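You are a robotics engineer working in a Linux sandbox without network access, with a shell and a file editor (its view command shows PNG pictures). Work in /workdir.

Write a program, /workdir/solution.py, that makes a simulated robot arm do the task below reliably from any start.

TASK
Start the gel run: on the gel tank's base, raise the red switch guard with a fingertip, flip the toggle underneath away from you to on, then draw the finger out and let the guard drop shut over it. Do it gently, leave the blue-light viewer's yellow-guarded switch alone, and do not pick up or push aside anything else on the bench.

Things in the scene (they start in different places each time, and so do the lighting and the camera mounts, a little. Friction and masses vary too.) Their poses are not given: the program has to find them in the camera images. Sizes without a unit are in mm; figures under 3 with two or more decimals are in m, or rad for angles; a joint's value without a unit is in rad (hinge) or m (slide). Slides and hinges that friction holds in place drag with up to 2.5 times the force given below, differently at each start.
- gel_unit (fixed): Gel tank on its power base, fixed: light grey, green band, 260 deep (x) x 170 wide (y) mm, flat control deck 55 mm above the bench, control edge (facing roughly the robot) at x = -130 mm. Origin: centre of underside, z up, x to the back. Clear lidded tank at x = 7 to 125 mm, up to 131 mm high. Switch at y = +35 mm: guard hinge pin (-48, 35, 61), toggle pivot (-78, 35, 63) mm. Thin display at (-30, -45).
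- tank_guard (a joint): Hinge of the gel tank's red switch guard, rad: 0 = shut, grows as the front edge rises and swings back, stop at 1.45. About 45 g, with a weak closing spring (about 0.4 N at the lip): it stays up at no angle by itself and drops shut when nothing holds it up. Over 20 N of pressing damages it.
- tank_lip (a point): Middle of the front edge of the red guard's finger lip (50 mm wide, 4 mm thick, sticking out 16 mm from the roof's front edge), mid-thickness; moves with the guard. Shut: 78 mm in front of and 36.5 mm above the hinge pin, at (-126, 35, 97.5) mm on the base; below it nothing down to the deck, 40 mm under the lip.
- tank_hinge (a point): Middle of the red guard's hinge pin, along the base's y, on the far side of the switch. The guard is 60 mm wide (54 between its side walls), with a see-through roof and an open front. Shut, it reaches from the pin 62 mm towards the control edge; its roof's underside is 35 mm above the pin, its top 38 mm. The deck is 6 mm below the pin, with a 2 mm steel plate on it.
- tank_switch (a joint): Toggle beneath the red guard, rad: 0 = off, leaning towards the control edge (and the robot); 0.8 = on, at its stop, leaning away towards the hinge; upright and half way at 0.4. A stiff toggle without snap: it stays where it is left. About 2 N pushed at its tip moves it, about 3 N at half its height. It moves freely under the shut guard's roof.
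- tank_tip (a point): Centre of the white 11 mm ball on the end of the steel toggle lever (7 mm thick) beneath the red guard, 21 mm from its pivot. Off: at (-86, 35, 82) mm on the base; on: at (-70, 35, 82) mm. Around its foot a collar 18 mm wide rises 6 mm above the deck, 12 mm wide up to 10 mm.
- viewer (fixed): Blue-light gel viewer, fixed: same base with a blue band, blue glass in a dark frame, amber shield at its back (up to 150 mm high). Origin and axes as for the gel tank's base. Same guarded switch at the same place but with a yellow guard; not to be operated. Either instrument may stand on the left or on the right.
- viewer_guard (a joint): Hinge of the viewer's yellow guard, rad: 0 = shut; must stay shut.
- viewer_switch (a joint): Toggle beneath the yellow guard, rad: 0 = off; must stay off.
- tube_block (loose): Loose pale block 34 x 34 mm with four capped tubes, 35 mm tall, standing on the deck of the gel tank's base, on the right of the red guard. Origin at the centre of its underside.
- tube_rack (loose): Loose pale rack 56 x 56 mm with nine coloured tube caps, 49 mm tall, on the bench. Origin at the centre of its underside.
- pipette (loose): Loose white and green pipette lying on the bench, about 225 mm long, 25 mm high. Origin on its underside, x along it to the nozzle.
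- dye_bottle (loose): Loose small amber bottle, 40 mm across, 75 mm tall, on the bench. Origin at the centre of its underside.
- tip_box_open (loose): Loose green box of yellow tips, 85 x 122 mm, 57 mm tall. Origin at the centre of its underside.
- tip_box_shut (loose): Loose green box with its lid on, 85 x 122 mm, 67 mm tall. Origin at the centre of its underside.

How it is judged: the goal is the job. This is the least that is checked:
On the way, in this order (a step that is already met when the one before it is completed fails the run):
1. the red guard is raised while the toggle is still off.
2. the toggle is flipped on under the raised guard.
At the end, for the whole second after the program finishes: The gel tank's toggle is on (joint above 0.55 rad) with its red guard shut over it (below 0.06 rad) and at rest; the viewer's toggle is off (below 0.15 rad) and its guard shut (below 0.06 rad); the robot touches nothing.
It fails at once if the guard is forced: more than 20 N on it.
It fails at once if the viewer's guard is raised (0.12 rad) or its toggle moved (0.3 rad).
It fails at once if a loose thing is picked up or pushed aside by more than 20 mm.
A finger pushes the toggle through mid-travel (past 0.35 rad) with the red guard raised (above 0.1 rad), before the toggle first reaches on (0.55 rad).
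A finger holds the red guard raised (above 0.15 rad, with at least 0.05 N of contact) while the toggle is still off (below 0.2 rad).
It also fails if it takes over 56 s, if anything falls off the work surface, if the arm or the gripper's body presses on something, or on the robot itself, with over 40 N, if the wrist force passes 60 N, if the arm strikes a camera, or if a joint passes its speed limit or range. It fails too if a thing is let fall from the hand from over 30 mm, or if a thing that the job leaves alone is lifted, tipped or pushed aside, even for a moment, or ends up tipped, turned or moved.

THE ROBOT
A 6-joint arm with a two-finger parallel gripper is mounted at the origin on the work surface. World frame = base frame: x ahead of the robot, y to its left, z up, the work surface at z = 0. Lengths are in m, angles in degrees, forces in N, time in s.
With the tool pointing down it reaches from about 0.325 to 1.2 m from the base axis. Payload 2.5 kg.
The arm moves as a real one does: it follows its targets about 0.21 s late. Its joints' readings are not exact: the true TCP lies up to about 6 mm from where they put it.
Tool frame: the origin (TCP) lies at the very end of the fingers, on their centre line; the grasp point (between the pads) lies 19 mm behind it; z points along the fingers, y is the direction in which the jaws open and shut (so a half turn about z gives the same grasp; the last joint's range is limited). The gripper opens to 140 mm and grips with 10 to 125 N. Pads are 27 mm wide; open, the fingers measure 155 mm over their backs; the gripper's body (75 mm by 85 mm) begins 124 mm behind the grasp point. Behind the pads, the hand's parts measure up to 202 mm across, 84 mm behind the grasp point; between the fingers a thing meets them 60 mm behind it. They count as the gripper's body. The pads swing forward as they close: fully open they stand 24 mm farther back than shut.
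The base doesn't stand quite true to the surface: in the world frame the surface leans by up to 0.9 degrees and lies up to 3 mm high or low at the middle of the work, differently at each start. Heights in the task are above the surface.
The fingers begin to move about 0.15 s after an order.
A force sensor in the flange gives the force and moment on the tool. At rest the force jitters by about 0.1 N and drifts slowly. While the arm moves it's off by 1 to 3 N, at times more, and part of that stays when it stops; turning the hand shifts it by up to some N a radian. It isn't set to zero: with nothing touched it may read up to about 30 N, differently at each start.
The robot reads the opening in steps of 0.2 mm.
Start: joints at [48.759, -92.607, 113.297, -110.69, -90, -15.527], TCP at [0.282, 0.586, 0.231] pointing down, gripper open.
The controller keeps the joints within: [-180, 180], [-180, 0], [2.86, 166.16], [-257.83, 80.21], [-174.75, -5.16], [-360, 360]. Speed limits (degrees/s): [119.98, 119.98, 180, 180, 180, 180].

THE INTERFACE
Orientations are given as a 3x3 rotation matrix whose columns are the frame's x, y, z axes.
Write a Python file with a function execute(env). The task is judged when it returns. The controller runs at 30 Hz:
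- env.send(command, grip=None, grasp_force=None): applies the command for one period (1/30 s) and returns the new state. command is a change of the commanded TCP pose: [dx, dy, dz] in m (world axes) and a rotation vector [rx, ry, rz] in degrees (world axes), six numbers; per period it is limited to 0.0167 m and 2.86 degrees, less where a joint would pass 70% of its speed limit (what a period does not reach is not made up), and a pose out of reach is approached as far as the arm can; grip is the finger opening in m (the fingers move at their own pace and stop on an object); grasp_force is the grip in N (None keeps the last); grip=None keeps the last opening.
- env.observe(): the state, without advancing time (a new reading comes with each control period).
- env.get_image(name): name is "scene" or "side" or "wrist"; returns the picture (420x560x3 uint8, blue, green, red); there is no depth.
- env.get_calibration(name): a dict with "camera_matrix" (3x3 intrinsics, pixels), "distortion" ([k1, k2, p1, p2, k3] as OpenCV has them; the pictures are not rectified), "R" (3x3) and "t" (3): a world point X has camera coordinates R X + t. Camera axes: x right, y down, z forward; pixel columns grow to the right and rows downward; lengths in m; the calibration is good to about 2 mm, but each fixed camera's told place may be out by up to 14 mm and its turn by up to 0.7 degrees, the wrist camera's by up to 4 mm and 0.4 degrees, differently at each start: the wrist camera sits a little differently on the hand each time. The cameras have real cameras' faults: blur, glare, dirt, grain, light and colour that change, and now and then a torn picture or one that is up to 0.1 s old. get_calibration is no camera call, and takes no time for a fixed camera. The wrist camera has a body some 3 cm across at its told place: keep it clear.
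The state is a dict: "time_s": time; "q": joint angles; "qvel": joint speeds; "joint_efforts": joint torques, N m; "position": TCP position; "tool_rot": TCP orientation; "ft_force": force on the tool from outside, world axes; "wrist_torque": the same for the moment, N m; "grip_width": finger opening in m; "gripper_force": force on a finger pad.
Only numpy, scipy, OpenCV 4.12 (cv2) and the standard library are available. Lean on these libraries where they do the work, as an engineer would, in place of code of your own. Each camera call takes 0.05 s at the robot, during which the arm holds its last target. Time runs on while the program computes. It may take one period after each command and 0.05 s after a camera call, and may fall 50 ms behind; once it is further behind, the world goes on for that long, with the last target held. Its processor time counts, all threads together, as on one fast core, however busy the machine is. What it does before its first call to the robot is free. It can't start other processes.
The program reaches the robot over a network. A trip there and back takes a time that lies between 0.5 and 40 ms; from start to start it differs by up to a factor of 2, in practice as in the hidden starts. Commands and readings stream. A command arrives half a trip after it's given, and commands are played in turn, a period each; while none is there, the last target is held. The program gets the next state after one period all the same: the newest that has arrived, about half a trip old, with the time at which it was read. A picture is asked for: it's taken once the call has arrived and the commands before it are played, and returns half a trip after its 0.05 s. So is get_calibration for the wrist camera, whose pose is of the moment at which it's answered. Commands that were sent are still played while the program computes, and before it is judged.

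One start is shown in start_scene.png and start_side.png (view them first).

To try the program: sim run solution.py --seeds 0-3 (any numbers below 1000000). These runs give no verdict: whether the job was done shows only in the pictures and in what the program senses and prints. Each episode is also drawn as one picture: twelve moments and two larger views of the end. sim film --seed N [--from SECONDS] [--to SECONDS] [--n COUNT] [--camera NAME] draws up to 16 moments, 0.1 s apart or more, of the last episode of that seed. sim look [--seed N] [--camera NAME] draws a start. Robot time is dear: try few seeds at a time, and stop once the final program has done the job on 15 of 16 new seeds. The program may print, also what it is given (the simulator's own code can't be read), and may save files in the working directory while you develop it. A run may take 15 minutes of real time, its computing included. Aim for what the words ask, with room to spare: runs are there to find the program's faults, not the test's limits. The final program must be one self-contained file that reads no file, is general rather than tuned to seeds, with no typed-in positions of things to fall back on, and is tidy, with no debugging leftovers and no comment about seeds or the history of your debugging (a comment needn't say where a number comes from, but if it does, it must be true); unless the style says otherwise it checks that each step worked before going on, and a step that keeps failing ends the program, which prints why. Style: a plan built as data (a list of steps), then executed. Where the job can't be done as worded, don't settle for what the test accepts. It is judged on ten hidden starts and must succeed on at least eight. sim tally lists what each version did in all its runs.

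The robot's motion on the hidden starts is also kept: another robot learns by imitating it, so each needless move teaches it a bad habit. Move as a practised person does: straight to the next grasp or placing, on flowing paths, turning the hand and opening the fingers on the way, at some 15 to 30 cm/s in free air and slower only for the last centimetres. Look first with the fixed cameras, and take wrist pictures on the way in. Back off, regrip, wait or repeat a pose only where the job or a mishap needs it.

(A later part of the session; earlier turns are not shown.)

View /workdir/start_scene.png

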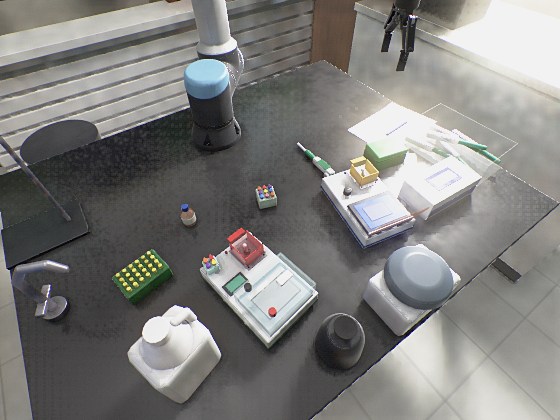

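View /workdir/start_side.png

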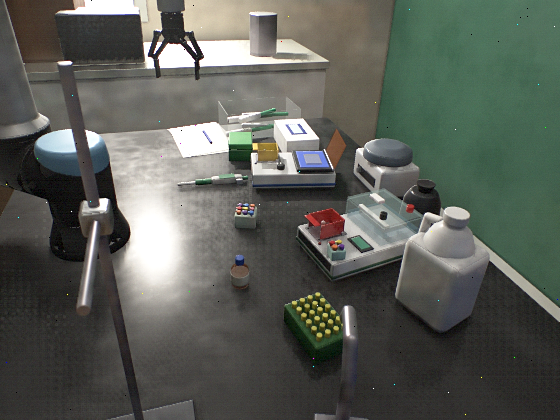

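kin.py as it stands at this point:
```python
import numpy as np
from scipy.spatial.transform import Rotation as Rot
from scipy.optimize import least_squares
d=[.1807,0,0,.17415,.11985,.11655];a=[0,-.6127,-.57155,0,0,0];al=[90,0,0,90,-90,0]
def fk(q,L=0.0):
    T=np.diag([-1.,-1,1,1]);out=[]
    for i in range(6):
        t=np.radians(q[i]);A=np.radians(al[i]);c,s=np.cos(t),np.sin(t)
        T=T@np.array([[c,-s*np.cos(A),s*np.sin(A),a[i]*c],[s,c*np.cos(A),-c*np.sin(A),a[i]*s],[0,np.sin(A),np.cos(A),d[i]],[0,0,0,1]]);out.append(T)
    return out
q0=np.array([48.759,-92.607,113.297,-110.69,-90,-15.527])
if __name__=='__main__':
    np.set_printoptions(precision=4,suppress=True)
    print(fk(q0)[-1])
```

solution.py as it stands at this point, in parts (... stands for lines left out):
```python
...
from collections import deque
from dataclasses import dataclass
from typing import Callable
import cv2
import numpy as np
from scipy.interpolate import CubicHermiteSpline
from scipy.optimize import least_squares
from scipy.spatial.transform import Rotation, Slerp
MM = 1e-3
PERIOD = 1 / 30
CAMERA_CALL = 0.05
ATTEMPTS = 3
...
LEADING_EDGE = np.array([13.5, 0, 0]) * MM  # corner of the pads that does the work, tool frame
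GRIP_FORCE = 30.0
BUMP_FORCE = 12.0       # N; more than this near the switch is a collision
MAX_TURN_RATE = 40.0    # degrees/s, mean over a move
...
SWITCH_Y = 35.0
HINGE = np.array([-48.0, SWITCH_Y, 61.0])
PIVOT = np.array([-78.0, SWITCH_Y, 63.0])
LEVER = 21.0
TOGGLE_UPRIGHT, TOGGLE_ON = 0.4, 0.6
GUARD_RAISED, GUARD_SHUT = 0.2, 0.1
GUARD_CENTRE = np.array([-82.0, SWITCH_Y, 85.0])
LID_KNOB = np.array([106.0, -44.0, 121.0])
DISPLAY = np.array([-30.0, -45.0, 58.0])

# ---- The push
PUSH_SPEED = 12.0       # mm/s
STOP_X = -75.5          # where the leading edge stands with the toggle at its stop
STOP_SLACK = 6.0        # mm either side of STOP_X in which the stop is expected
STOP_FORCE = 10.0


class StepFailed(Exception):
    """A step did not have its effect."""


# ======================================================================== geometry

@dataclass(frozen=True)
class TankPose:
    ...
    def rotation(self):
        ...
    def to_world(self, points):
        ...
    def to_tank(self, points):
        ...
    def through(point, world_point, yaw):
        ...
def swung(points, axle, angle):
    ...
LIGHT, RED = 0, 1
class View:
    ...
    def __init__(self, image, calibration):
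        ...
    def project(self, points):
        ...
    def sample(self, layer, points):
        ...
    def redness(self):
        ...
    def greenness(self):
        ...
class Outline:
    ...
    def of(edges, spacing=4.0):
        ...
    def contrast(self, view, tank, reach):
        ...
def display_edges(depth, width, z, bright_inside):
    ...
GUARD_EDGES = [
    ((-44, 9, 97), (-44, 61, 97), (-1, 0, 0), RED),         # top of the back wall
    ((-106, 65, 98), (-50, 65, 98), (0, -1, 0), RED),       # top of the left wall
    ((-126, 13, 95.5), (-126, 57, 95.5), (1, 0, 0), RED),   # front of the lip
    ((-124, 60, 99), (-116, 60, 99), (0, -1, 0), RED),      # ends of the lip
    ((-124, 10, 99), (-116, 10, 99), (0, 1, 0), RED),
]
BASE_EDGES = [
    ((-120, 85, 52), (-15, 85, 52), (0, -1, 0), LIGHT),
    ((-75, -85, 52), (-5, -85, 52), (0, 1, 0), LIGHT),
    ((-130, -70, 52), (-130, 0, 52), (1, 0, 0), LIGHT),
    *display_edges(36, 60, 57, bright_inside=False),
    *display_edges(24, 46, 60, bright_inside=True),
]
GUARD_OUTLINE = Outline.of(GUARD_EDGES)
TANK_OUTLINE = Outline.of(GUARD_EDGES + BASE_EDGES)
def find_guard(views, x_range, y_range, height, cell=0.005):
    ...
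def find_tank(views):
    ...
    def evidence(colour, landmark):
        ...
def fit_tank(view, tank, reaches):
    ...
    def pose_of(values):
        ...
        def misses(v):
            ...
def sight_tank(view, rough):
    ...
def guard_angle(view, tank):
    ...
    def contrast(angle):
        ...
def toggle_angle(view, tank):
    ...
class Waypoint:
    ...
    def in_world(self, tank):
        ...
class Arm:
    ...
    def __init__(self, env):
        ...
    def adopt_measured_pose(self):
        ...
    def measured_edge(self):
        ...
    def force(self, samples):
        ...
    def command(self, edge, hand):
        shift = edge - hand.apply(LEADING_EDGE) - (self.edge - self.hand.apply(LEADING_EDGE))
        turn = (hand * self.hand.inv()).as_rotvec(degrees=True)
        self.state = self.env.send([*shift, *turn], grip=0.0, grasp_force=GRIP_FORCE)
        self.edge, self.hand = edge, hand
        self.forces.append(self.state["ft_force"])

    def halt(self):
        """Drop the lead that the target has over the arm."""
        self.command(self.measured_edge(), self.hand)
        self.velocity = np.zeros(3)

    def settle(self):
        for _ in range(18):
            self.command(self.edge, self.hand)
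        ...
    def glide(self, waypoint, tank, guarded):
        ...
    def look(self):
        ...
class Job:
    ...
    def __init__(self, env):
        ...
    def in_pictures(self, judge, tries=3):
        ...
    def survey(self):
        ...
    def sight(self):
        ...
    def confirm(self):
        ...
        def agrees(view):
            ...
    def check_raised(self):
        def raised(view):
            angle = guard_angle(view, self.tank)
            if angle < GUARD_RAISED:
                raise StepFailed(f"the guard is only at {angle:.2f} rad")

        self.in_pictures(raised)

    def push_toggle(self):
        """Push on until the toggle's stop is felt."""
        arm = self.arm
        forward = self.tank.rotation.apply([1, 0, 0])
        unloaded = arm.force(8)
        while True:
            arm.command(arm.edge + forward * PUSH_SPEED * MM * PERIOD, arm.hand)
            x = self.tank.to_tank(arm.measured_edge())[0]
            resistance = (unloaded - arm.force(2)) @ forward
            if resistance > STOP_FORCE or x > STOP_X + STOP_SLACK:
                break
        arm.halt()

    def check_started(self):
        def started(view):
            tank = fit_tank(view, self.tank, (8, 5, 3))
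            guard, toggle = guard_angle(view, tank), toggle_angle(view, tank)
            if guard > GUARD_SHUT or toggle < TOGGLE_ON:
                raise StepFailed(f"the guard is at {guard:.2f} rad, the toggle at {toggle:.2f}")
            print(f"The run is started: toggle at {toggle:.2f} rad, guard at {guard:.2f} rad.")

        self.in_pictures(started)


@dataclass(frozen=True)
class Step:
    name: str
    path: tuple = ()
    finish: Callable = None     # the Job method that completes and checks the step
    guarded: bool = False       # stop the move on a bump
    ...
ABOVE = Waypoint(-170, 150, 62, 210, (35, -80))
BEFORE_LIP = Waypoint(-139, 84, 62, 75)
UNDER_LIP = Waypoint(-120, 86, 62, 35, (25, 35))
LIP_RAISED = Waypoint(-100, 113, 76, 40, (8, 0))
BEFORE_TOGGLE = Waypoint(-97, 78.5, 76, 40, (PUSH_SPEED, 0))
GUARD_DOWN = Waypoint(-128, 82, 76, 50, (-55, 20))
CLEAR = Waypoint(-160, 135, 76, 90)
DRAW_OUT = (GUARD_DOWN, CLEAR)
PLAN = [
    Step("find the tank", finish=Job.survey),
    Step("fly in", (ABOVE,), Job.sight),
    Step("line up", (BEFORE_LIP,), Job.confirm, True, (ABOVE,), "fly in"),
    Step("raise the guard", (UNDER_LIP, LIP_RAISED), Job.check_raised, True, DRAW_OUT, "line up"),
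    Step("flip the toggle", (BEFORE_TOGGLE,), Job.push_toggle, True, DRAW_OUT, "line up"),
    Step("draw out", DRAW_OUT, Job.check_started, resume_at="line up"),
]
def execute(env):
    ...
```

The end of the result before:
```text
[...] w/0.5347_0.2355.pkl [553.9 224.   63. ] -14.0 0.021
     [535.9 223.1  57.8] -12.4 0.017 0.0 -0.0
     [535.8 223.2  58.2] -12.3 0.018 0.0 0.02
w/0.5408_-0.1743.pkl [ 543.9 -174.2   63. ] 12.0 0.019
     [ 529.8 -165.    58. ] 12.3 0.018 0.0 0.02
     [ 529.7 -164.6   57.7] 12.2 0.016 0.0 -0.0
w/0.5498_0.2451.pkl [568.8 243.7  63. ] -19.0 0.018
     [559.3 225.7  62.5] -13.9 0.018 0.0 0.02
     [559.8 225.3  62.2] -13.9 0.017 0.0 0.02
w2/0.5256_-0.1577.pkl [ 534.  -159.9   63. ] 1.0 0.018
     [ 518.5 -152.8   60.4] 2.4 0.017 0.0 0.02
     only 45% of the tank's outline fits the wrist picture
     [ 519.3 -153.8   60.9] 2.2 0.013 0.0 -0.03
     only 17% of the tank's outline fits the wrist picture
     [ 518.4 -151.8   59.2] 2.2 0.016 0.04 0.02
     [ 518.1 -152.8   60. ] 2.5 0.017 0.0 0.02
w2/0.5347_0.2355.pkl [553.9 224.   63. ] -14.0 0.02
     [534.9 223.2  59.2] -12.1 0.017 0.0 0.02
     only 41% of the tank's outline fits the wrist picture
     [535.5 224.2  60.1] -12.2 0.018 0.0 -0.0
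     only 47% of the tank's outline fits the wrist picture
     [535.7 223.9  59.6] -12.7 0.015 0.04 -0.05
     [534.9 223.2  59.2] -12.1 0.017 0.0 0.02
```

```bash
cd /workdir; cat > devtail.py <<'E'

# ---------------- development logging
import pickle, os
_execute=execute
def execute(env):
    L={'cmd':[],'views':[],'fixed':[],'tanks':[]}
    oc,ol,ov,oi=Arm.command,Arm.look,View.__init__,Job.__init__
    J=[]
    def ji(self,e): J.append(self);oi(self,e)
    def vi(self,im,c): self.raw=im;ov(self,im,c);(L['fixed'] if len(L['fixed'])<2 else []).append((im,c))
    def cmd(self,e,h): oc(self,e,h);L['cmd'].append((e,self.measured_edge(),self.state))
    def look(self):
        v=ol(self);L['views'].append((v.raw,v.calibration,self.state,J[0].tank.origin,J[0].tank.yaw));return v
    Arm.command,Arm.look,View.__init__,Job.__init__=cmd,look,vi,ji
    try:
        _execute(env)
        if 'extra' in globals(): extra(J[0])
    finally:
        T=J[0].tank;L['tank']=(T.origin,T.yaw);os.makedirs('/workdir/logs',exist_ok=True)
        name=f'{T.origin[0]*1e3:.0f}_{T.origin[1]*1e3:.0f}';print(name,'yaw',round(np.degrees(T.yaw)),'views',len(L['views']))
        pickle.dump(L,open(f'/workdir/logs/{name}.pkl','wb'))
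E
cat solution.py devtail.py > dev.py; sim run dev.py --seeds 2-3
cat > f.py <<'E'
import pickle,glob,sys,numpy as np,cv2
from solution import *
np.set_printoptions(precision=1,suppress=True,linewidth=150)
rows=[]
for f in sorted(glob.glob('logs/*')):
    L=pickle.load(open(f,'rb'));T=TankPose(*L['tank']);print(f)
    for e,m,s in L['cmd']:
        if T.to_tank(m)[0]>-100 and T.to_tank(m)[2]<90: print(round(s['time_s'],2),T.to_tank(e),T.to_tank(m),T.rotation.inv().apply(s['ft_force']))
    ims=[v[0][20:320,100:420] for v in L['views']][:6];rows.append(np.hstack(ims+[ims[0]*0]*(6-len(ims))))
cv2.imwrite('pics/c.png',np.vstack(rows))
E
python3 f.py
```

View /workdir/pics/c.png

```text
seed 2: ran (10.86 s)
  peaks (forces smoothed over 0.04 s; joint_speed as a share of its limit): {'wrist_N': 24.75, 'joint_speed': 0.22}
  printed:
    The run is started: toggle at 0.82 rad, guard at 0.00 rad.
    604_172 yaw -12 views 4
seed 3: ran (12.35 s)
  peaks (forces smoothed over 0.04 s; joint_speed as a share of its limit): {'wrist_N': 26.32, 'joint_speed': 0.64}
  printed:
    The run is started: toggle at 0.82 rad, guard at 0.00 rad.
    598_-185 yaw 2 views 4
seed 2 drawn, picture: /workdir/pics/film_16_2.png
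seed 3 drawn, picture: /workdir/pics/film_16_3.png
2 run
logs/598_-185.pkl
7.0 [-98.2  35.   80.7] [-98.8  35.   90. ] [ 5.2 -2.2  1.9]
7.03 [-98.   35.   79.8] [-98.7  35.   88.3] [ 5.  -2.4  1.2]
7.07 [-97.7  35.   79.1] [-98.6  35.   86.7] [ 5.1 -2.4  1.7]
7.1 [-97.4  35.   78.6] [-98.5  35.   85.2] [ 5.1 -2.2  0.9]
7.13 [-97.   35.   78.5] [-98.4  35.   83.8] [ 5.5 -2.1 -0.2]
7.17 [-96.6  35.   78.5] [-98.3  35.   82.6] [ 5.1 -2.1  0.8]
7.2 [-96.2  35.   78.5] [-98.1  35.   81.6] [ 5.5 -1.7  1.2]
7.23 [-95.8  35.   78.5] [-97.8  35.   80.8] [ 5.8 -2.3  0.9]
7.27 [-95.4  35.   78.5] [-97.5  35.   80.2] [ 4.9 -2.   1.1]
7.3 [-95.   35.   78.5] [-97.2  35.   79.8] [ 4.7 -1.8  0.7]
7.33 [-94.6  35.   78.5] [-96.9  35.   79.4] [ 4.1 -2.1  1.2]
7.37 [-94.2  35.   78.5] [-96.5  35.   79.2] [ 4.8 -1.8  1.1]
7.4 [-93.8  35.   78.5] [-96.1  35.   79. ] [ 4.6 -1.8  0.8]
7.43 [-93.4  35.   78.5] [-95.8  35.   78.9] [ 4.7 -1.7  0.7]
7.47 [-93.   35.   78.5] [-95.4  35.   78.8] [ 4.6 -1.7  0.7]
7.5 [-92.6  35.   78.5] [-95.   35.   78.7] [ 5.1 -2.1  0.8]
7.53 [-92.2  35.   78.5] [-94.6  35.   78.7] [ 5.3 -2.   0.8]
7.57 [-91.8  35.   78.5] [-94.2  35.   78.6] [ 5.3 -2.2  0.6]
7.6 [-91.4  35.   78.5] [-93.8  35.   78.6] [ 5.1 -2.3  1.4]
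7.63 [-91.   35.   78.5] [-93.4  35.   78.5] [ 5.5 -1.9  0.9]
7.67 [-90.6  35.   78.5] [-93.   35.   78.5] [ 5.3 -1.6  1.6]
7.7 [-90.2  35.   78.5] [-92.6  35.   78.5] [ 5.2 -1.9  1.4]
7.73 [-89.8  35.   78.5] [-92.2  35.   78.5] [ 4.4 -2.1  1.7]
7.77 [-89.4  35.   78.5] [-91.9  35.   78.5] [ 1.4 -1.7  2.6]
7.8 [-89.   35.   78.5] [-91.5  35.   78.4] [ 0.3 -2.   4.2]
7.83 [-88.6  35.   78.5] [-91.2  35.   78.4] [ 1.1 -1.6  3.7]
7.87 [-88.2  35.   78.5] [-90.8  34.9  78.4] [ 1.4 -1.9  3.7]
7.9 [-87.8  35.   78.5] [-90.4  35.   78.4] [ 1.1 -1.9  3.6]
7.93 [-87.4  35.   78.5] [-89.9  34.9  78.5] [ 1.8 -1.9  3.7]
7.97 [-87.   35.   78.5] [-89.5  34.9  78.4] [ 2.1 -1.7  3.2]
8.0 [-86.6  35.   78.5] [-89.1  34.9  78.4] [ 1.5 -1.5  2.9]
8.03 [-86.2  35.   78.5] [-88.7  34.9  78.4] [ 1.9 -2.1  3.3]
8.07 [-85.8  35.   78.5] [-88.3  34.9  78.4] [ 2.  -1.9  3.1]
8.1 [-85.4  35.   78.5] [-87.9  35.   78.4] [ 2.1 -2.   2.7]
8.13 [-85.   35.   78.5] [-87.5  35.   78.4] [ 1.6 -2.6  2.8]
8.17 [-84.6  35.   78.5] [-87.1  34.9  78.5] [ 2.1 -2.2  2. ]
8.2 [-84.2  35.   78.5] [-86.7  34.9  78.5] [ 2.1 -2.4  2.1]
8.23 [-83.8  35.   78.5] [-86.3  35.   78.4] [ 2.3 -1.9  2.1]
8.27 [-83.4  35.   78.5] [-85.9  34.9  78.5] [ 2.7 -2.   2.5]
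8.3 [-83.   35.   78.5] [-85.5  35.   78.4] [ 2.4 -1.9  2.7]
8.33 [-82.6  35.   78.5] [-85.1  35.   78.5] [ 2.9 -2.3  2.2]
8.37 [-82.2  35.   78.5] [-84.7  35.   78.5] [ 2.5 -2.3  2.6]
8.4 [-81.8  35.   78.5] [-84.3  34.9  78.5] [ 2.8 -2.7  2.4]
8.43 [-81.4  35.   78.5] [-83.9  35.   78.5] [ 2.8 -2.2  2.4]
8.47 [-81.   35.   78.5] [-83.5  35.   78.5] [ 2.5 -2.   2.2]
8.5 [-80.6  35.   78.5] [-83.1  35.   78.5] [ 2.3 -1.9  1.8]
8.53 [-80.2  35.   78.5] [-82.7  35.   78.5] [ 2.7 -1.9  1.7]
8.57 [-79.8  35.   78.5] [-82.3  35.   78.5] [ 3.1 -1.5  1.5]
8.6 [-79.4  35.   78.5] [-81.9  35.   78.5] [ 3.2 -1.4  1.6]
8.63 [-79.   35.   78.5] [-81.5  35.   78.5] [ 2.9 -1.2  1.4]
8.67 [-78.6  35.   78.5] [-81.1  35.   78.5] [ 3.  -1.5  2.1]
8.7 [-78.2  35.   78.5] [-80.7  35.   78.5] [ 2.9 -1.5  2. ]
8.73 [-77.8  35.   78.5] [-80.3  35.   78.5] [ 2.8 -1.1  1.9]
8.77 [-77.4  35.   78.5] [-79.9  35.   78.5] [ 2.9 -1.2  2. ]
8.8 [-77.   35.   78.5] [-79.5  35.   78.5] [ 2.8 -1.2  2.2]
8.83 [-76.6  35.   78.5] [-79.1  35.   78.5] [ 2.9 -1.5  2.4]
8.87 [-76.2  35.   78.5] [-78.7  35.   78.5] [ 2.8 -1.6  1.5]
8.9 [-75.8  35.   78.5] [-78.3  35.   78.5] [ 3.  -1.5  1.8]
8.93 [-75.4  35.   78.5] [-77.9  35.   78.5] [ 3.3 -1.4  2. ]
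8.97 [-75.   35.   78.5] [-77.5  35.   78.5] [ 3.7 -1.7  1.5]
9.0 [-74.6  35.   78.5] [-77.1  35.   78.5] [ 4.  -1.9  1.5]
9.03 [-74.2  35.   78.5] [-76.7  35.   78.5] [ 3.5 -1.3  1.2]
9.07 [-73.8  35.   78.5] [-76.3  35.   78.4] [ 3.5 -1.2  1.1]
9.1 [-73.4  35.   78.5] [-75.9  35.   78.4] [ 3.5 -1.6  1.1]
9.13 [-73.   35.   78.5] [-75.6  35.   78.4] [ 0.2 -2.2  2.1]
9.17 [-72.6  35.   78.5] [-75.3  35.   78.3] [-4.2 -2.   4.9]
9.2 [-72.2  35.   78.5] [-75.1  35.   78.2] [-8.9 -1.8  7.7]
9.23 [-75.1  35.   78.2] [-74.9  35.   78.1] [-14.   -1.3  11.7]
9.27 [-75.2  35.   78.2] [-74.7  34.9  78. ] [-18.5  -0.7  15.4]
9.3 [-75.5  35.   78.2] [-74.7  34.9  78. ] [-18.2   0.1  16.5]
9.33 [-75.9  35.   78.1] [-74.8  34.8  78. ] [-15.4  -0.4  14.6]
9.37 [-76.5  35.   78.1] [-75.   34.9  78. ] [-12.2  -0.6  12.2]
9.4 [-77.3  35.   78. ] [-75.1  34.9  78. ] [-8.1 -1.2  9.7]
9.43 [-78.3  35.   78. ] [-75.4  34.9  78.1] [-3.8 -1.   6.7]
9.47 [-79.4  35.   77.9] [-75.7  34.9  78.1] [ 1.  -1.8  3.4]
9.5 [-80.6  35.   77.8] [-76.   34.9  78.1] [ 5.8 -2.4  1.1]
9.53 [-81.9  35.   77.7] [-76.6  35.   78.1] [ 5.9 -1.7  1.1]
9.57 [-83.4  35.   77.7] [-77.3  35.   78. ] [ 6.5 -2.2  0.7]
9.6 [-85.   35.   77.6] [-78.1  35.   78. ] [ 5.7 -1.8  0.7]
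9.63 [-86.7  35.   77.5] [-79.1  35.   77.9] [ 6.1 -1.5  0.3]
9.67 [-88.4  35.   77.5] [-80.2  34.9  77.9] [ 6.4 -1.9  0.6]
9.7 [-90.3  35.   77.5] [-81.4  35.   77.8] [ 5.6 -2.1  0.8]
9.73 [-92.2  35.   77.4] [-82.8  35.   77.7] [ 6.4 -2.3  0.6]
9.77 [-94.2  35.   77.4] [-84.2  35.   77.7] [ 6.5 -1.6  0.9]
9.8 [-96.3  35.   77.5] [-85.8  34.9  77.6] [ 6.2 -1.7  0.6]
9.83 [-98.4  35.   77.5] [-87.4  35.   77.6] [ 5.9 -1.9  0.2]
9.87 [-100.5   35.    77.6] [-89.1  34.9  77.6] [ 5.9 -1.6  0.2]
9.9 [-102.7   35.    77.7] [-91.   35.   77.5] [ 6.1 -2.2  0.8]
9.93 [-104.9   35.    77.8] [-92.8  34.9  77.5] [ 5.5 -2.2  1.5]
9.97 [-107.1   35.    78. ] [-94.8  34.9  77.6] [ 6.  -2.5  0. ]
10.0 [-109.3   35.    78.2] [-96.8  34.9  77.6] [ 6.5 -1.7 -0.1]
10.03 [-111.5   35.    78.4] [-98.8  34.9  77.7] [ 6.  -0.8 -0.6]
logs/604_172.pkl
5.43 [-98.2  35.   80.7] [-98.8  35.   90. ] [ -2.8  -5.5 -16.6]
5.47 [-98.   35.   79.8] [-98.8  35.   88.2] [ -2.4  -6.5 -17.2]
5.5 [-97.7  35.   79.1] [-98.7  35.   86.7] [ -3.1  -6.3 -17. ]
5.53 [-97.4  35.   78.6] [-98.6  35.   85.2] [ -3.2  -5.8 -17.1]
5.57 [-97.   35.   78.5] [-98.4  35.   83.8] [ -2.7  -5.5 -16.8]
5.6 [-96.6  35.   78.5] [-98.3  35.   82.7] [ -2.5  -5.5 -17.2]
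5.63 [-96.2  35.   78.5] [-98.1  35.   81.7] [ -2.7  -6.1 -16.9]
5.67 [-95.8  35.   78.5] [-97.8  35.   80.9] [ -2.3  -6.2 -17.2]
5.7 [-95.4  35.   78.5] [-97.6  35.   80.2] [ -2.2  -6.1 -16.3]
5.73 [-95.   35.   78.5] [-97.3  35.   79.7] [ -2.2  -6.5 -16.5]
5.77 [-94.6  35.   78.5] [-96.9  35.   79.4] [ -2.3  -6.7 -16.2]
5.8 [-94.2  35.   78.5] [-96.6  35.   79.1] [ -2.5  -6.2 -16.3]
5.83 [-93.8  35.   78.5] [-96.2  35.   79. ] [ -2.6  -6.2 -16.1]
5.87 [-93.4  35.   78.5] [-95.8  35.   78.8] [ -2.6  -6.7 -16.4]
5.9 [-93.   35.   78.5] [-95.4  35.   78.7] [ -3.1  -5.8 -16.5]
5.93 [-92.6  35.   78.5] [-95.   35.   78.7] [ -3.1  -6.2 -16.7]
5.97 [-92.2  35.   78.5] [-94.6  35.   78.6] [ -3.   -5.7 -16.6]
6.0 [-91.8  35.   78.5] [-94.2  35.   78.6] [ -2.7  -5.7 -16.8]
6.03 [-91.4  35.   78.5] [-93.8  35.   78.6] [ -2.8  -5.4 -16.7]
6.07 [-91.   35.   78.5] [-93.4  35.   78.5] [ -2.8  -5.7 -16.9]
6.1 [-90.6  35.   78.5] [-93.   35.   78.5] [ -2.5  -5.3 -17.2]
6.13 [-90.2  35.   78.5] [-92.6  35.   78.5] [ -2.5  -5.8 -17. ]
6.17 [-89.8  35.   78.5] [-92.2  35.   78.5] [ -2.3  -5.8 -17. ]
6.2 [-89.4  35.   78.5] [-91.8  35.   78.5] [ -1.7  -5.5 -17.2]
6.23 [-89.   35.   78.5] [-91.4  35.   78.5] [ -1.7  -5.9 -17.1]
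6.27 [-88.6  35.   78.5] [-91.   35.   78.5] [ -1.5  -6.5 -17.3]
6.3 [-88.2  35.   78.5] [-90.6  35.   78.5] [ -1.   -6.6 -17.6]
6.33 [-87.8  35.   78.5] [-90.2  35.   78.5] [ -1.2  -6.4 -17.6]
6.37 [-87.4  35.   78.5] [-89.8  35.   78.5] [ -1.9  -6.1 -17.5]
6.4 [-87.   35.   78.5] [-89.4  35.   78.5] [ -2.3  -6.4 -17.3]
6.43 [-86.6  35.   78.5] [-89.   35.   78.5] [ -2.2  -6.2 -17.2]
6.47 [-86.2  35.   78.5] [-88.7  35.   78.5] [ -6.4  -6.  -16. ]
6.5 [-85.8  35.   78.5] [-88.5  35.   78.3] [ -9.9  -6.7 -13.9]
6.53 [-85.4  35.   78.5] [-88.2  35.   78.3] [ -9.6  -6.6 -12.2]
6.57 [-85.   35.   78.5] [-87.8  35.   78.3] [ -9.9  -6.2 -12.8]
6.6 [-84.6  35.   78.5] [-87.4  35.   78.3] [-10.1  -6.7 -12.7]
6.63 [-84.2  35.   78.5] [-87.   35.1  78.3] [ -9.7  -6.1 -12.9]
6.67 [-83.8  35.   78.5] [-86.6  35.1  78.3] [ -9.2  -6.2 -13.2]
6.7 [-83.4  35.   78.5] [-86.2  35.1  78.3] [ -8.2  -6.1 -13.4]
6.73 [-83.   35.   78.5] [-85.8  35.1  78.3] [ -7.8  -5.8 -13.8]
6.77 [-82.6  35.   78.5] [-85.4  35.1  78.3] [ -7.1  -5.5 -13.9]
6.8 [-82.2  35.   78.5] [-85.   35.1  78.3] [ -6.9  -5.7 -14.1]
6.83 [-81.8  35.   78.5] [-84.5  35.1  78.3] [ -7.4  -5.9 -13.2]
6.87 [-81.4  35.   78.5] [-84.1  35.1  78.3] [ -7.1  -5.6 -13.3]
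6.9 [-81.   35.   78.5] [-83.7  35.1  78.3] [ -7.4  -5.7 -13.9]
6.93 [-80.6  35.   78.5] [-83.3  35.1  78.4] [ -7.3  -5.7 -13.6]
6.97 [-80.2  35.   78.5] [-82.9  35.1  78.4] [ -7.2  -5.7 -13.8]
7.0 [-79.8  35.   78.5] [-82.5  35.1  78.4] [ -7.   -5.8 -13.7]
7.03 [-79.4  35.   78.5] [-82.1  35.1  78.4] [ -7.4  -5.8 -13.8]
7.07 [-79.   35.   78.5] [-81.7  35.1  78.4] [ -7.   -6.2 -14.3]
7.1 [-78.6  35.   78.5] [-81.3  35.1  78.4] [ -7.2  -6.1 -14.3]
7.13 [-78.2  35.   78.5] [-80.9  35.1  78.4] [ -6.8  -5.8 -13.9]
7.17 [-77.8  35.   78.5] [-80.5  35.1  78.4] [ -7.   -5.8 -13.9]
7.2 [-77.4  35.   78.5] [-80.1  35.1  78.4] [ -8.1  -5.9 -13.3]
7.23 [-77.   35.   78.5] [-79.7  35.1  78.4] [ -8.4  -6.2 -13.2]
7.27 [-76.6  35.   78.5] [-79.3  35.1  78.4] [ -8.9  -5.8 -12.4]
7.3 [-76.2  35.   78.5] [-78.9  35.1  78.4] [ -8.9  -5.9 -12.2]
7.33 [-75.8  35.   78.5] [-78.5  35.1  78.4] [ -9.3  -5.4 -12.4]
7.37 [-75.4  35.   78.5] [-78.1  35.1  78.4] [ -9.   -5.  -11.8]
7.4 [-75.   35.   78.5] [-77.7  35.1  78.4] [ -8.   -5.3 -12.2]
7.43 [-74.6  35.   78.5] [-77.2  35.1  78.5] [ -7.9  -5.6 -11.8]
7.47 [-74.2  35.   78.5] [-76.8  35.1  78.5] [ -8.1  -5.4 -12.3]
7.5 [-73.8  35.   78.5] [-76.4  35.1  78.5] [ -8.1  -5.5 -12.5]
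7.53 [-73.4  35.   78.5] [-76.   35.1  78.5] [ -7.3  -6.  -12.4]
7.57 [-73.   35.   78.5] [-75.6  35.1  78.5] [ -8.1  -5.6 -12.7]
7.6 [-72.6  35.   78.5] [-75.2  35.1  78.5] [ -7.4  -5.6 -12.9]
7.63 [-72.2  35.   78.5] [-74.8  35.1  78.5] [ -7.4  -5.7 -13.9]
7.67 [-71.8  35.   78.5] [-74.5  35.1  78.4] [-11.2  -5.3 -12.1]
7.7 [-71.4  35.   78.5] [-74.3  35.1  78.3] [-14.9  -5.1  -9.5]
7.73 [-74.3  35.1  78.3] [-74.1  35.2  78.2] [-19.   -5.4  -6.1]
7.77 [-74.4  35.1  78.3] [-73.9  35.2  78.1] [-22.7  -5.5  -2.9]
7.8 [-74.7  35.1  78.3] [-73.9  35.2  78. ] [-22.7  -5.9  -2.1]
7.83 [-75.1  35.1  78.2] [-74.1  35.3  78. ] [-20.   -6.3  -3.3]
7.87 [-75.8  35.1  78.2] [-74.2  35.3  78.1] [-17.6  -6.1  -5.1]
7.9 [-76.6  35.1  78.1] [-74.4  35.3  78.1] [-14.6  -6.6  -7.6]
7.93 [-77.5  35.1  78. ] [-74.6  35.3  78.2] [-10.6  -6.9  -9.2]
7.97 [-78.7  35.1  77.9] [-74.8  35.2  78.3] [ -6.5  -6.7 -11.4]
8.0 [-79.9  35.1  77.9] [-75.2  35.2  78.3] [ -2.5  -6.7 -14. ]
8.03 [-81.3  35.1  77.8] [-75.7  35.2  78.3] [ -1.2  -5.8 -17.2]
8.07 [-82.8  35.1  77.7] [-76.4  35.2  78.2] [ -1.6  -5.  -17.2]
8.1 [-84.4  35.1  77.6] [-77.3  35.1  78.1] [ -1.   -6.2 -16.9]
8.13 [-86.1  35.1  77.6] [-78.4  35.1  78. ] [ -1.5  -5.9 -17.5]
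8.17 [-87.9  35.1  77.5] [-79.5  35.1  77.9] [ -0.8  -6.5 -18.2]
8.2 [-89.8  35.1  77.5] [-80.8  35.1  77.8] [ -0.9  -5.7 -18. ]
8.23 [-91.8  35.1  77.5] [-82.1  35.1  77.8] [ -1.8  -6.  -17.7]
8.27 [-93.8  35.1  77.5] [-83.6  35.1  77.7] [ -1.9  -6.2 -18.3]
8.3 [-95.9  35.1  77.5] [-85.2  35.1  77.7] [ -1.4  -5.1 -18.2]
8.33 [-98.   35.1  77.5] [-86.8  35.1  77.6] [ -0.8  -6.1 -18.2]
8.37 [-100.2   35.    77.6] [-88.6  35.1  77.6] [ -1.5  -5.8 -17.7]
8.4 [-102.4   35.    77.7] [-90.5  35.1  77.5] [ -0.7  -5.7 -18. ]
8.43 [-104.6   35.    77.8] [-92.4  35.1  77.6] [ -0.2  -6.3 -18.3]
8.47 [-106.9   35.    78. ] [-94.4  35.1  77.6] [ -0.2  -6.3 -18.1]
8.5 [-109.1   35.    78.2] [-96.4  35.1  77.6] [ -0.7  -6.7 -18.4]
8.53 [-111.4   35.    78.4] [-98.5  35.1  77.7] [ -1.2  -5.7 -17.8]
```

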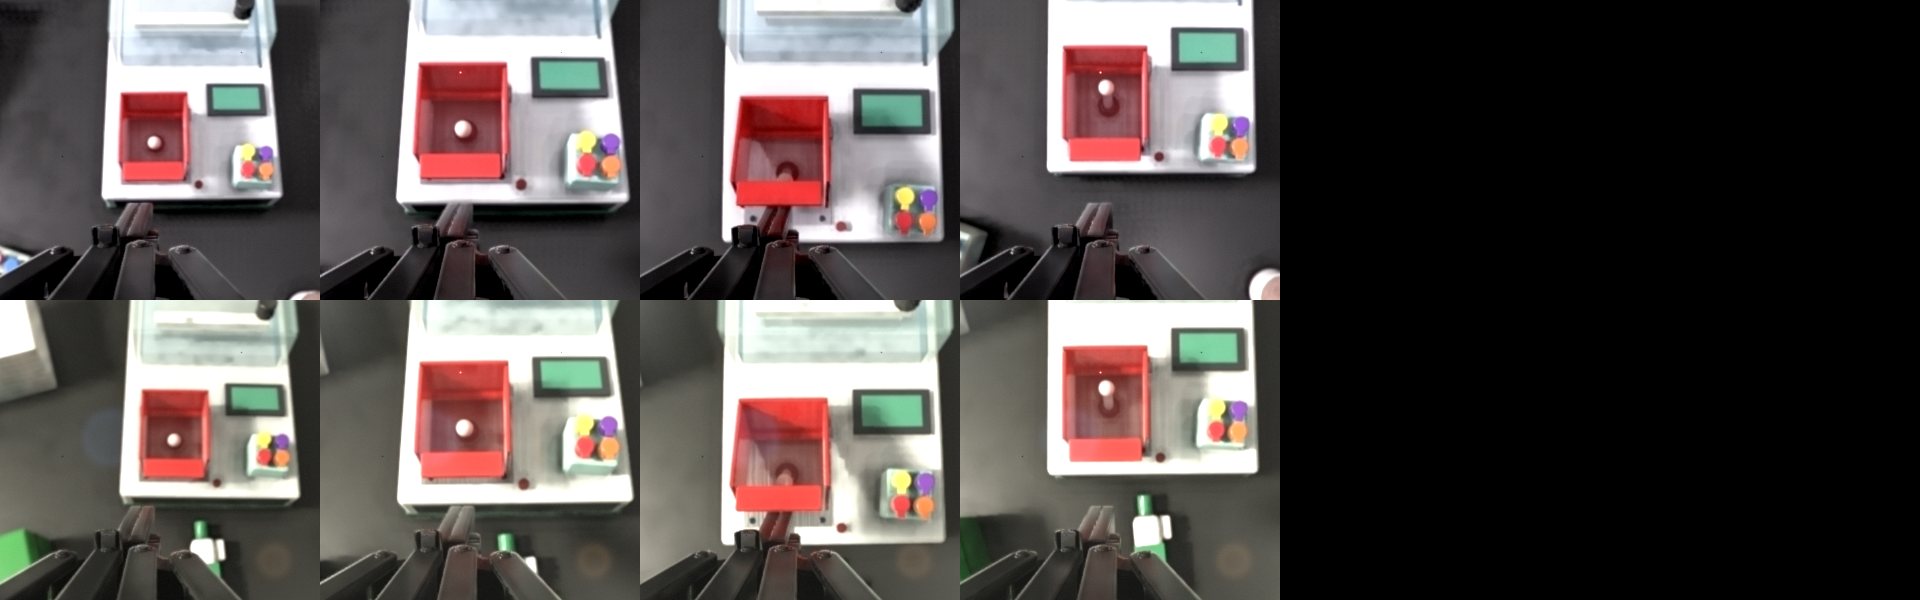

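```bash
cd /workdir; python3 - <<'E'
s=open('solution.py').read()
a=s.index("PUSH_SPEED = ");b=s.index("class StepFailed")
s=s[:a]+'''PUSH_SPEED, CREEP_SPEED = 18.0, 4.0     # mm/s
STOP_X = -75.5          # where the leading edge stands with the toggle at its stop
STOP_SLACK = 7.0        # mm either side of STOP_X in which the stop is expected
FREE_TRAVEL = 12.5      # mm from the first touch in which the stop cannot come
TOUCH_FORCE = 1.6       # N
STOP_RISE = 2.5         # N above the toggle's own drag
PUSH_LIMIT = 12.0       # N


'''+s[b:]
a=s.index("    def push_toggle");b=s.index("    def check_started")
s=s[:a]+'''    def push_toggle(self):
        """Push the toggle over, creeping the last millimetres until its stop is felt."""
        arm = self.arm
        forward = self.tank.rotation.apply([1, 0, 0])
        unloaded = arm.force(8)
        creep_from = STOP_X - 2
        drags = []
        while True:
            remaining = creep_from - self.tank.to_tank(arm.edge)[0]
            speed = np.clip(remaining / 0.12, CREEP_SPEED, PUSH_SPEED)
            arm.command(arm.edge + forward * speed * MM * PERIOD, arm.hand)
            x = self.tank.to_tank(arm.measured_edge())[0]
            resistance = (unloaded - arm.force(2)) @ forward
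            if drags or resistance > TOUCH_FORCE:
                creep_from = min(creep_from, x + FREE_TRAVEL)
                drags.append(resistance)
            risen = len(drags) > 10 and resistance > np.median(drags[-9:-3]) + STOP_RISE
            near_stop = abs(x - STOP_X) < STOP_SLACK
            if (risen and near_stop) or resistance > PUSH_LIMIT or x > STOP_X + STOP_SLACK:
                break
        arm.halt(-forward * 2 * MM)
        if not near_stop:
            raise StepFailed(f"the push ended {x - STOP_X:+.0f} mm from the toggle's stop")

'''+s[b:]
s=s.replace('''    def halt(self):
        """Drop the lead that the target has over the arm."""
        self.command(self.measured_edge(), self.hand)''','''    def halt(self, relief=0.0):
        """Drop the lead that the target has over the arm, and ease off by relief."""
        self.command(self.measured_edge() + relief, self.hand)''')
open('solution.py','w').write(s)
E
cat > touch.py <<'E'

def extra(job):
    global SWITCH_Y
    arm=job.arm;T=job.tank;SWITCH_Y=-14.
    for pitch in (76,90):
        arm.glide(Waypoint(-98,120,pitch,80),T,False);arm.glide(Waypoint(-98,72 if pitch<80 else 66,pitch,60),T,True);arm.settle();f0=arm.force(8);z=[]
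        for i in range(150):
            arm.command(arm.edge+[0,0,-.00017],arm.hand);z.append(T.to_tank(arm.measured_edge())[2])
            if (arm.force(1)-f0)[2]>3: break
        print('pitch',pitch,'touch at',round(z[-1],1),'expected',round(55+27*np.cos(np.radians(pitch)),1));arm.halt()
    arm.glide(Waypoint(-98,120,90,80),T,False)
E
cat solution.py devtail.py touch.py > dev.py; rm logs/*; sim run dev.py --seeds 0-3
cat > g.py <<'E'
import pickle,glob,sys,numpy as np,cv2
from solution import *
fs=sorted(glob.glob('logs/*'));out=[]
for f in fs:
    L=pickle.load(open(f,'rb'));T=TankPose(*L['tank'])
    M=np.array([T.to_tank(m) for e,m,s in L['cmd']]);F=np.array([T.rotation.inv().apply(s['ft_force']) for e,m,s in L['cmd']])
    i0=np.argmax((M[:,0]>-100)&(M[:,2]<88));i1=i0+np.argmax(M[i0:,0]<-105);F=F-F[i0-4:i0+4].mean(0)
    im=np.full((260,460,3),255,np.uint8)
    X=lambda x:(x+100)*15;Y=lambda f:210-f*10
    for x in range(-100,-69,5): cv2.line(im,(X(x),0),(X(x),260),(220,)*3);cv2.putText(im,str(x),(X(x),255),0,.35,0)
    for y in range(0,21,5): cv2.line(im,(0,Y(y)),(460,Y(y)),(220,)*3)
    for k,c,sg in((0,(0,0,255),-1),(1,(0,160,0),1),(2,(255,0,0),1)):
        cv2.polylines(im,[np.c_[X(M[i0:i1,0]),Y(sg*F[i0:i1,k])].astype(np.int32)],False,c,1,cv2.LINE_AA)
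    cv2.putText(im,f[5:-4],(5,15),0,.5,0);out.append(im)
while len(out)%4: out.append(out[0]*0)
cv2.imwrite('pics/g.png',np.vstack([np.hstack(out[i:i+4]) for i in range(0,len(out),4)]))
E
python3 g.py
```

View /workdir/pics/g.png

```text
seed 0: ran (21.02 s)
  peaks (forces smoothed over 0.04 s; joint_speed as a share of its limit): {'wrist_N': 18.29, 'joint_speed': 0.28}
  printed:
    The run is started: toggle at 0.82 rad, guard at 0.00 rad.
    pitch 76 touch at 62.7 expected 61.5
    pitch 90 touch at 57.0 expected 55.0
    627_172 yaw -14 views 4
seed 1: ran (22.08 s)
  peaks (forces smoothed over 0.04 s; joint_speed as a share of its limit): {'wrist_N': 17.45, 'joint_speed': 0.64}
  printed:
    The run is started: toggle at 0.87 rad, guard at 0.00 rad.
    pitch 76 touch at 62.9 expected 61.5
    pitch 90 touch at 56.6 expected 55.0
    613_-183 yaw 12 views 4
seed 2: ran (19.86 s)
  peaks (forces smoothed over 0.04 s; joint_speed as a share of its limit): {'wrist_N': 22.77, 'joint_speed': 0.28}
  printed:
    The run is started: toggle at 0.82 rad, guard at 0.00 rad.
    pitch 76 touch at 64.1 expected 61.5
    pitch 90 touch at 58.4 expected 55.0
    604_172 yaw -12 views 4
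seed 3: ran (23.85 s)
  peaks (forces smoothed over 0.04 s; joint_speed as a share of its limit): {'wrist_N': 17.7, 'joint_speed': 0.64}
  printed:
    The run is started: toggle at 0.82 rad, guard at 0.00 rad.
    pitch 76 touch at 58.3 expected 61.5
    pitch 90 touch at 52.4 expected 55.0
    598_-185 yaw 2 views 4
seed 0 drawn, picture: /workdir/pics/film_20_0.png
seed 1 drawn, picture: /workdir/pics/film_20_1.png
seed 2 drawn, picture: /workdir/pics/film_20_2.png
seed 3 drawn, picture: /workdir/pics/film_20_3.png
4 run
```

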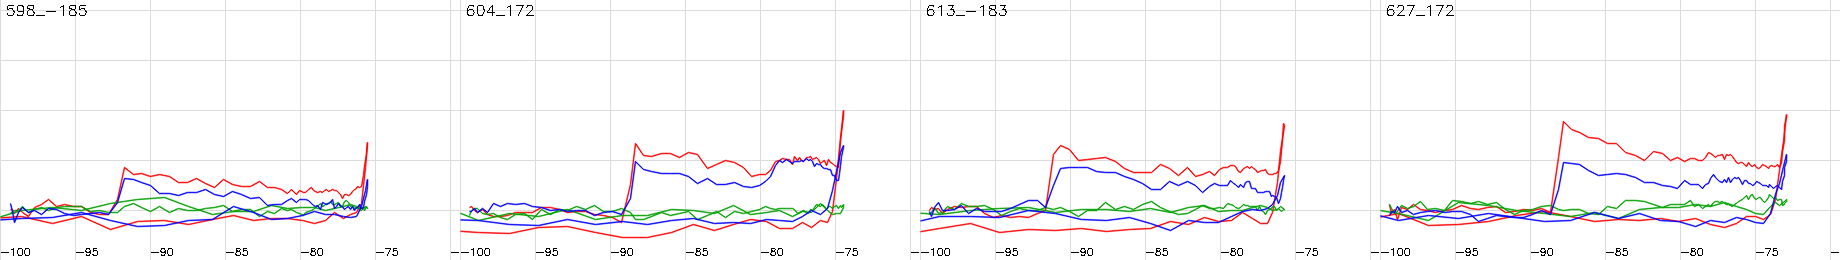

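```bash
cd /workdir; cat > jt.py <<'E'
from kin import *
import solution as S, itertools,sys
from solution import *
np.set_printoptions(precision=2,suppress=True,linewidth=150)
R0=np.array([[.4339,.901,0],[.901,-.4339,0],[0,0,-1]]);R0=Rot.from_matrix(R0).as_matrix()
Rz=fk(q0)[-1][:3,:3].T@R0
lim=np.array([120,120,180,180,180,180])
class Env:
    def __init__(s): s.p=np.array([.282,.586,.2312]);s.R=Rot.from_matrix(R0);s.q=q0.copy();s.Q=[];s.P=[]
    def observe(s): return dict(position=s.p.copy(),tool_rot=s.R.as_matrix(),ft_force=np.zeros(3))
    def get_calibration(s,n): return dict(R=np.eye(3),t=np.zeros(3))
    def send(s,c,**k):
        s.p=s.p+c[:3];s.R=Rot.from_rotvec(c[3:],degrees=True)*s.R
        for _ in range(3):
            F=fk(s.q);T=F[-1];p=T[:3,3]+.243*T[:3,2];e=np.r_[s.p-p,Rot.from_matrix(s.R.as_matrix()@(T[:3,:3]@Rz).T).as_rotvec()]
            A=[np.eye(4)]+F[:-1];J=np.array([np.r_[np.cross(a[:3,2],p-a[:3,3]),a[:3,2]] for a in A]).T;s.q=s.q+np.degrees(np.linalg.solve(J,e))
        s.Q.append(s.q);s.P.append(s.p);return s.observe()
for x,y,yaw in [(.519,-.153,2)]+list(itertools.product((.49,.53),(-.2,-.09,.22),(-25,0,22))):
    T=TankPose.through(PIVOT,np.array([x,y,.063]),np.radians(yaw));e=Env();a=Arm(e)
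    for st in PLAN:
        for w in st.path: a.glide(w,T,False)
    Q=np.array(e.Q);P=np.array(e.P);print(x,y,yaw,(abs(np.diff(Q,axis=0))*30/lim).max(0),'elbow',Q[:,2].max().round(1),'q2',Q[:,1].min().round(),'vmax',(np.linalg.norm(np.diff(P,axis=0),axis=1).max()*30).round(2),len(Q)/30)
E
python3 jt.py
```

```bash
cd /workdir; sim film --seed 2 --from 3 --to 9.5 --n 16 --camera wrist
```

```text
0.519 -0.153 2 [0.71 0.31 0.12 0.16 0.14 0.32] elbow 156.7 q2 -151.0 vmax 0.31 8.2
0.49 -0.2 -25 [0.63 0.29 0.13 0.18 0.13 0.21] elbow 160.5 q2 -154.0 vmax 0.3 8.2
0.49 -0.2 0 [0.84 0.34 0.11 0.22 0.15 0.42] elbow 156.4 q2 -157.0 vmax 0.31 8.4
0.49 -0.2 22 [0.79 0.32 0.11 0.21 0.14 0.45] elbow 148.8 q2 -150.0 vmax 0.31 8.566666666666666
0.49 -0.09 -25 [0.48 0.26 0.13 0.2  0.08 0.1 ] elbow 162.1 q2 -148.0 vmax 0.3 7.7
0.49 -0.09 0 [0.78 0.34 0.13 0.2  0.16 0.35] elbow 160.7 q2 -159.0 vmax 0.31 7.866666666666666
0.49 -0.09 22 [0.78 0.33 0.12 0.21 0.15 0.42] elbow 154.9 q2 -151.0 vmax 0.31 8.033333333333333
0.49 0.22 -25 [0.14 0.14 0.11 0.2  0.12 0.25] elbow 148.7 q2 -112.0 vmax 0.22 6.866666666666666
0.49 0.22 0 [0.27 0.25 0.17 0.25 0.04 0.13] elbow 157.2 q2 -126.0 vmax 0.3 6.433333333333334
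0.49 0.22 22 [0.47 0.3  0.17 0.19 0.12 0.15] elbow 160.0 q2 -139.0 vmax 0.31 6.6
0.53 -0.2 -25 [0.52 0.25 0.13 0.22 0.09 0.14] elbow 157.6 q2 -145.0 vmax 0.3 8.233333333333333
0.53 -0.2 0 [0.68 0.29 0.11 0.15 0.14 0.31] elbow 154.4 q2 -149.0 vmax 0.31 8.433333333333334
0.53 -0.2 22 [0.68 0.28 0.11 0.15 0.15 0.37] elbow 146.8 q2 -144.0 vmax 0.31 8.6
0.53 -0.09 -25 [0.42 0.23 0.12 0.24 0.06 0.08] elbow 159.0 q2 -138.0 vmax 0.3 7.733333333333333
0.53 -0.09 0 [0.62 0.29 0.12 0.17 0.13 0.24] elbow 158.8 q2 -148.0 vmax 0.31 7.9
0.53 -0.09 22 [0.66 0.29 0.12 0.14 0.15 0.34] elbow 152.9 q2 -144.0 vmax 0.31 8.066666666666666
0.53 0.22 -25 [0.13 0.13 0.11 0.2  0.11 0.23] elbow 146.2 q2 -109.0 vmax 0.23 6.866666666666666
0.53 0.22 0 [0.27 0.22 0.16 0.25 0.03 0.12] elbow 154.5 q2 -121.0 vmax 0.3 6.5
0.53 0.22 22 [0.42 0.25 0.16 0.21 0.1  0.11] elbow 157.0 q2 -130.0 vmax 0.31 6.666666666666667
```

```text
picture: /workdir/pics/part_0_2.png
```

View /workdir/pics/part_0_2.png

```bash
cd /workdir; sed -i 's/^ABOVE = .*/ABOVE = Waypoint(-165, 150, 74, 200, (30, -80))/; s/^BEFORE_LIP = .*/BEFORE_LIP = Waypoint(-139, 84, 64, 75)/; s/^UNDER_LIP = .*/UNDER_LIP = Waypoint(-120, 86, 64, 35, (25, 35))/' solution.py; python3 jt.py
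```

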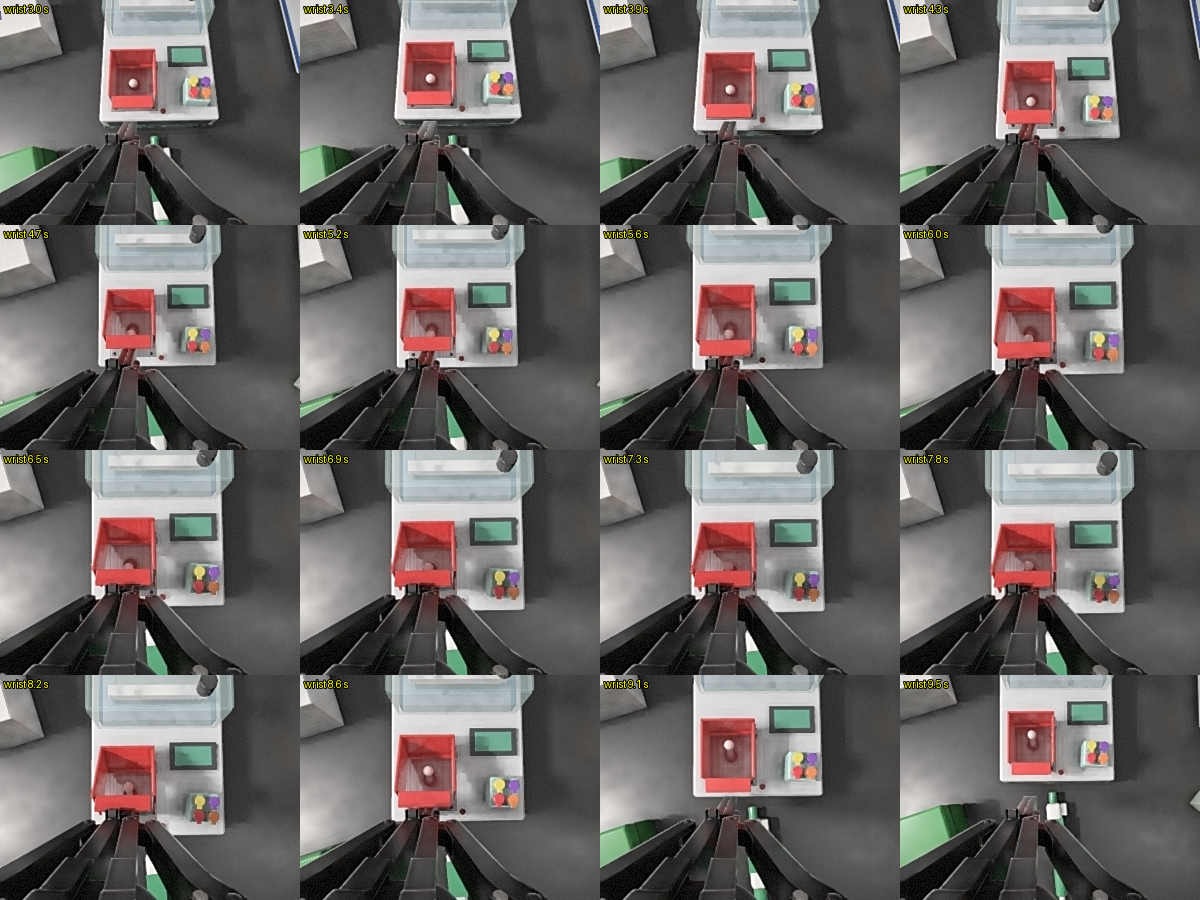

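```text
0.519 -0.153 2 [0.5  0.23 0.1  0.14 0.12 0.2 ] elbow 155.5 q2 -138.0 vmax 0.29 8.366666666666667
0.49 -0.2 -25 [0.48 0.23 0.11 0.19 0.07 0.13] elbow 159.1 q2 -140.0 vmax 0.29 8.366666666666667
0.49 -0.2 0 [0.57 0.25 0.1  0.14 0.12 0.24] elbow 155.3 q2 -143.0 vmax 0.29 8.566666666666666
0.49 -0.2 22 [0.58 0.24 0.09 0.12 0.12 0.3 ] elbow 148.2 q2 -140.0 vmax 0.3 8.733333333333333
0.49 -0.09 -25 [0.41 0.22 0.11 0.21 0.03 0.07] elbow 160.7 q2 -136.0 vmax 0.29 7.833333333333333
0.49 -0.09 0 [0.52 0.25 0.11 0.16 0.12 0.2 ] elbow 159.6 q2 -141.0 vmax 0.29 8.0
0.49 -0.09 22 [0.55 0.25 0.1  0.14 0.13 0.27] elbow 154.1 q2 -139.0 vmax 0.3 8.166666666666666
0.49 0.22 -25 [0.15 0.13 0.1  0.19 0.1  0.23] elbow 148.0 q2 -112.0 vmax 0.22 6.766666666666667
0.49 0.22 0 [0.27 0.2  0.13 0.23 0.02 0.12] elbow 156.0 q2 -121.0 vmax 0.28 6.533333333333333
0.49 0.22 22 [0.36 0.22 0.13 0.2  0.07 0.09] elbow 158.5 q2 -127.0 vmax 0.29 6.666666666666667
0.53 -0.2 -25 [0.43 0.2  0.11 0.21 0.05 0.09] elbow 156.2 q2 -134.0 vmax 0.29 8.4
0.53 -0.2 0 [0.5  0.22 0.1  0.15 0.12 0.2 ] elbow 153.2 q2 -137.0 vmax 0.29 8.6
0.53 -0.2 22 [0.52 0.22 0.09 0.11 0.13 0.26] elbow 146.1 q2 -135.0 vmax 0.3 8.766666666666667
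0.53 -0.09 -25 [0.37 0.19 0.11 0.23 0.03 0.07] elbow 157.6 q2 -130.0 vmax 0.29 7.866666666666666
0.53 -0.09 0 [0.45 0.22 0.11 0.16 0.1  0.15] elbow 157.4 q2 -135.0 vmax 0.29 8.066666666666666
0.53 -0.09 22 [0.49 0.22 0.1  0.13 0.13 0.23] elbow 152.0 q2 -134.0 vmax 0.3 8.2
0.53 0.22 -25 [0.16 0.12 0.09 0.19 0.1  0.22] elbow 145.5 q2 -109.0 vmax 0.23 6.766666666666667
0.53 0.22 0 [0.26 0.17 0.12 0.23 0.02 0.1 ] elbow 153.2 q2 -117.0 vmax 0.28 6.6
0.53 0.22 22 [0.34 0.19 0.12 0.21 0.07 0.07] elbow 155.5 q2 -121.0 vmax 0.29 6.733333333333333
```

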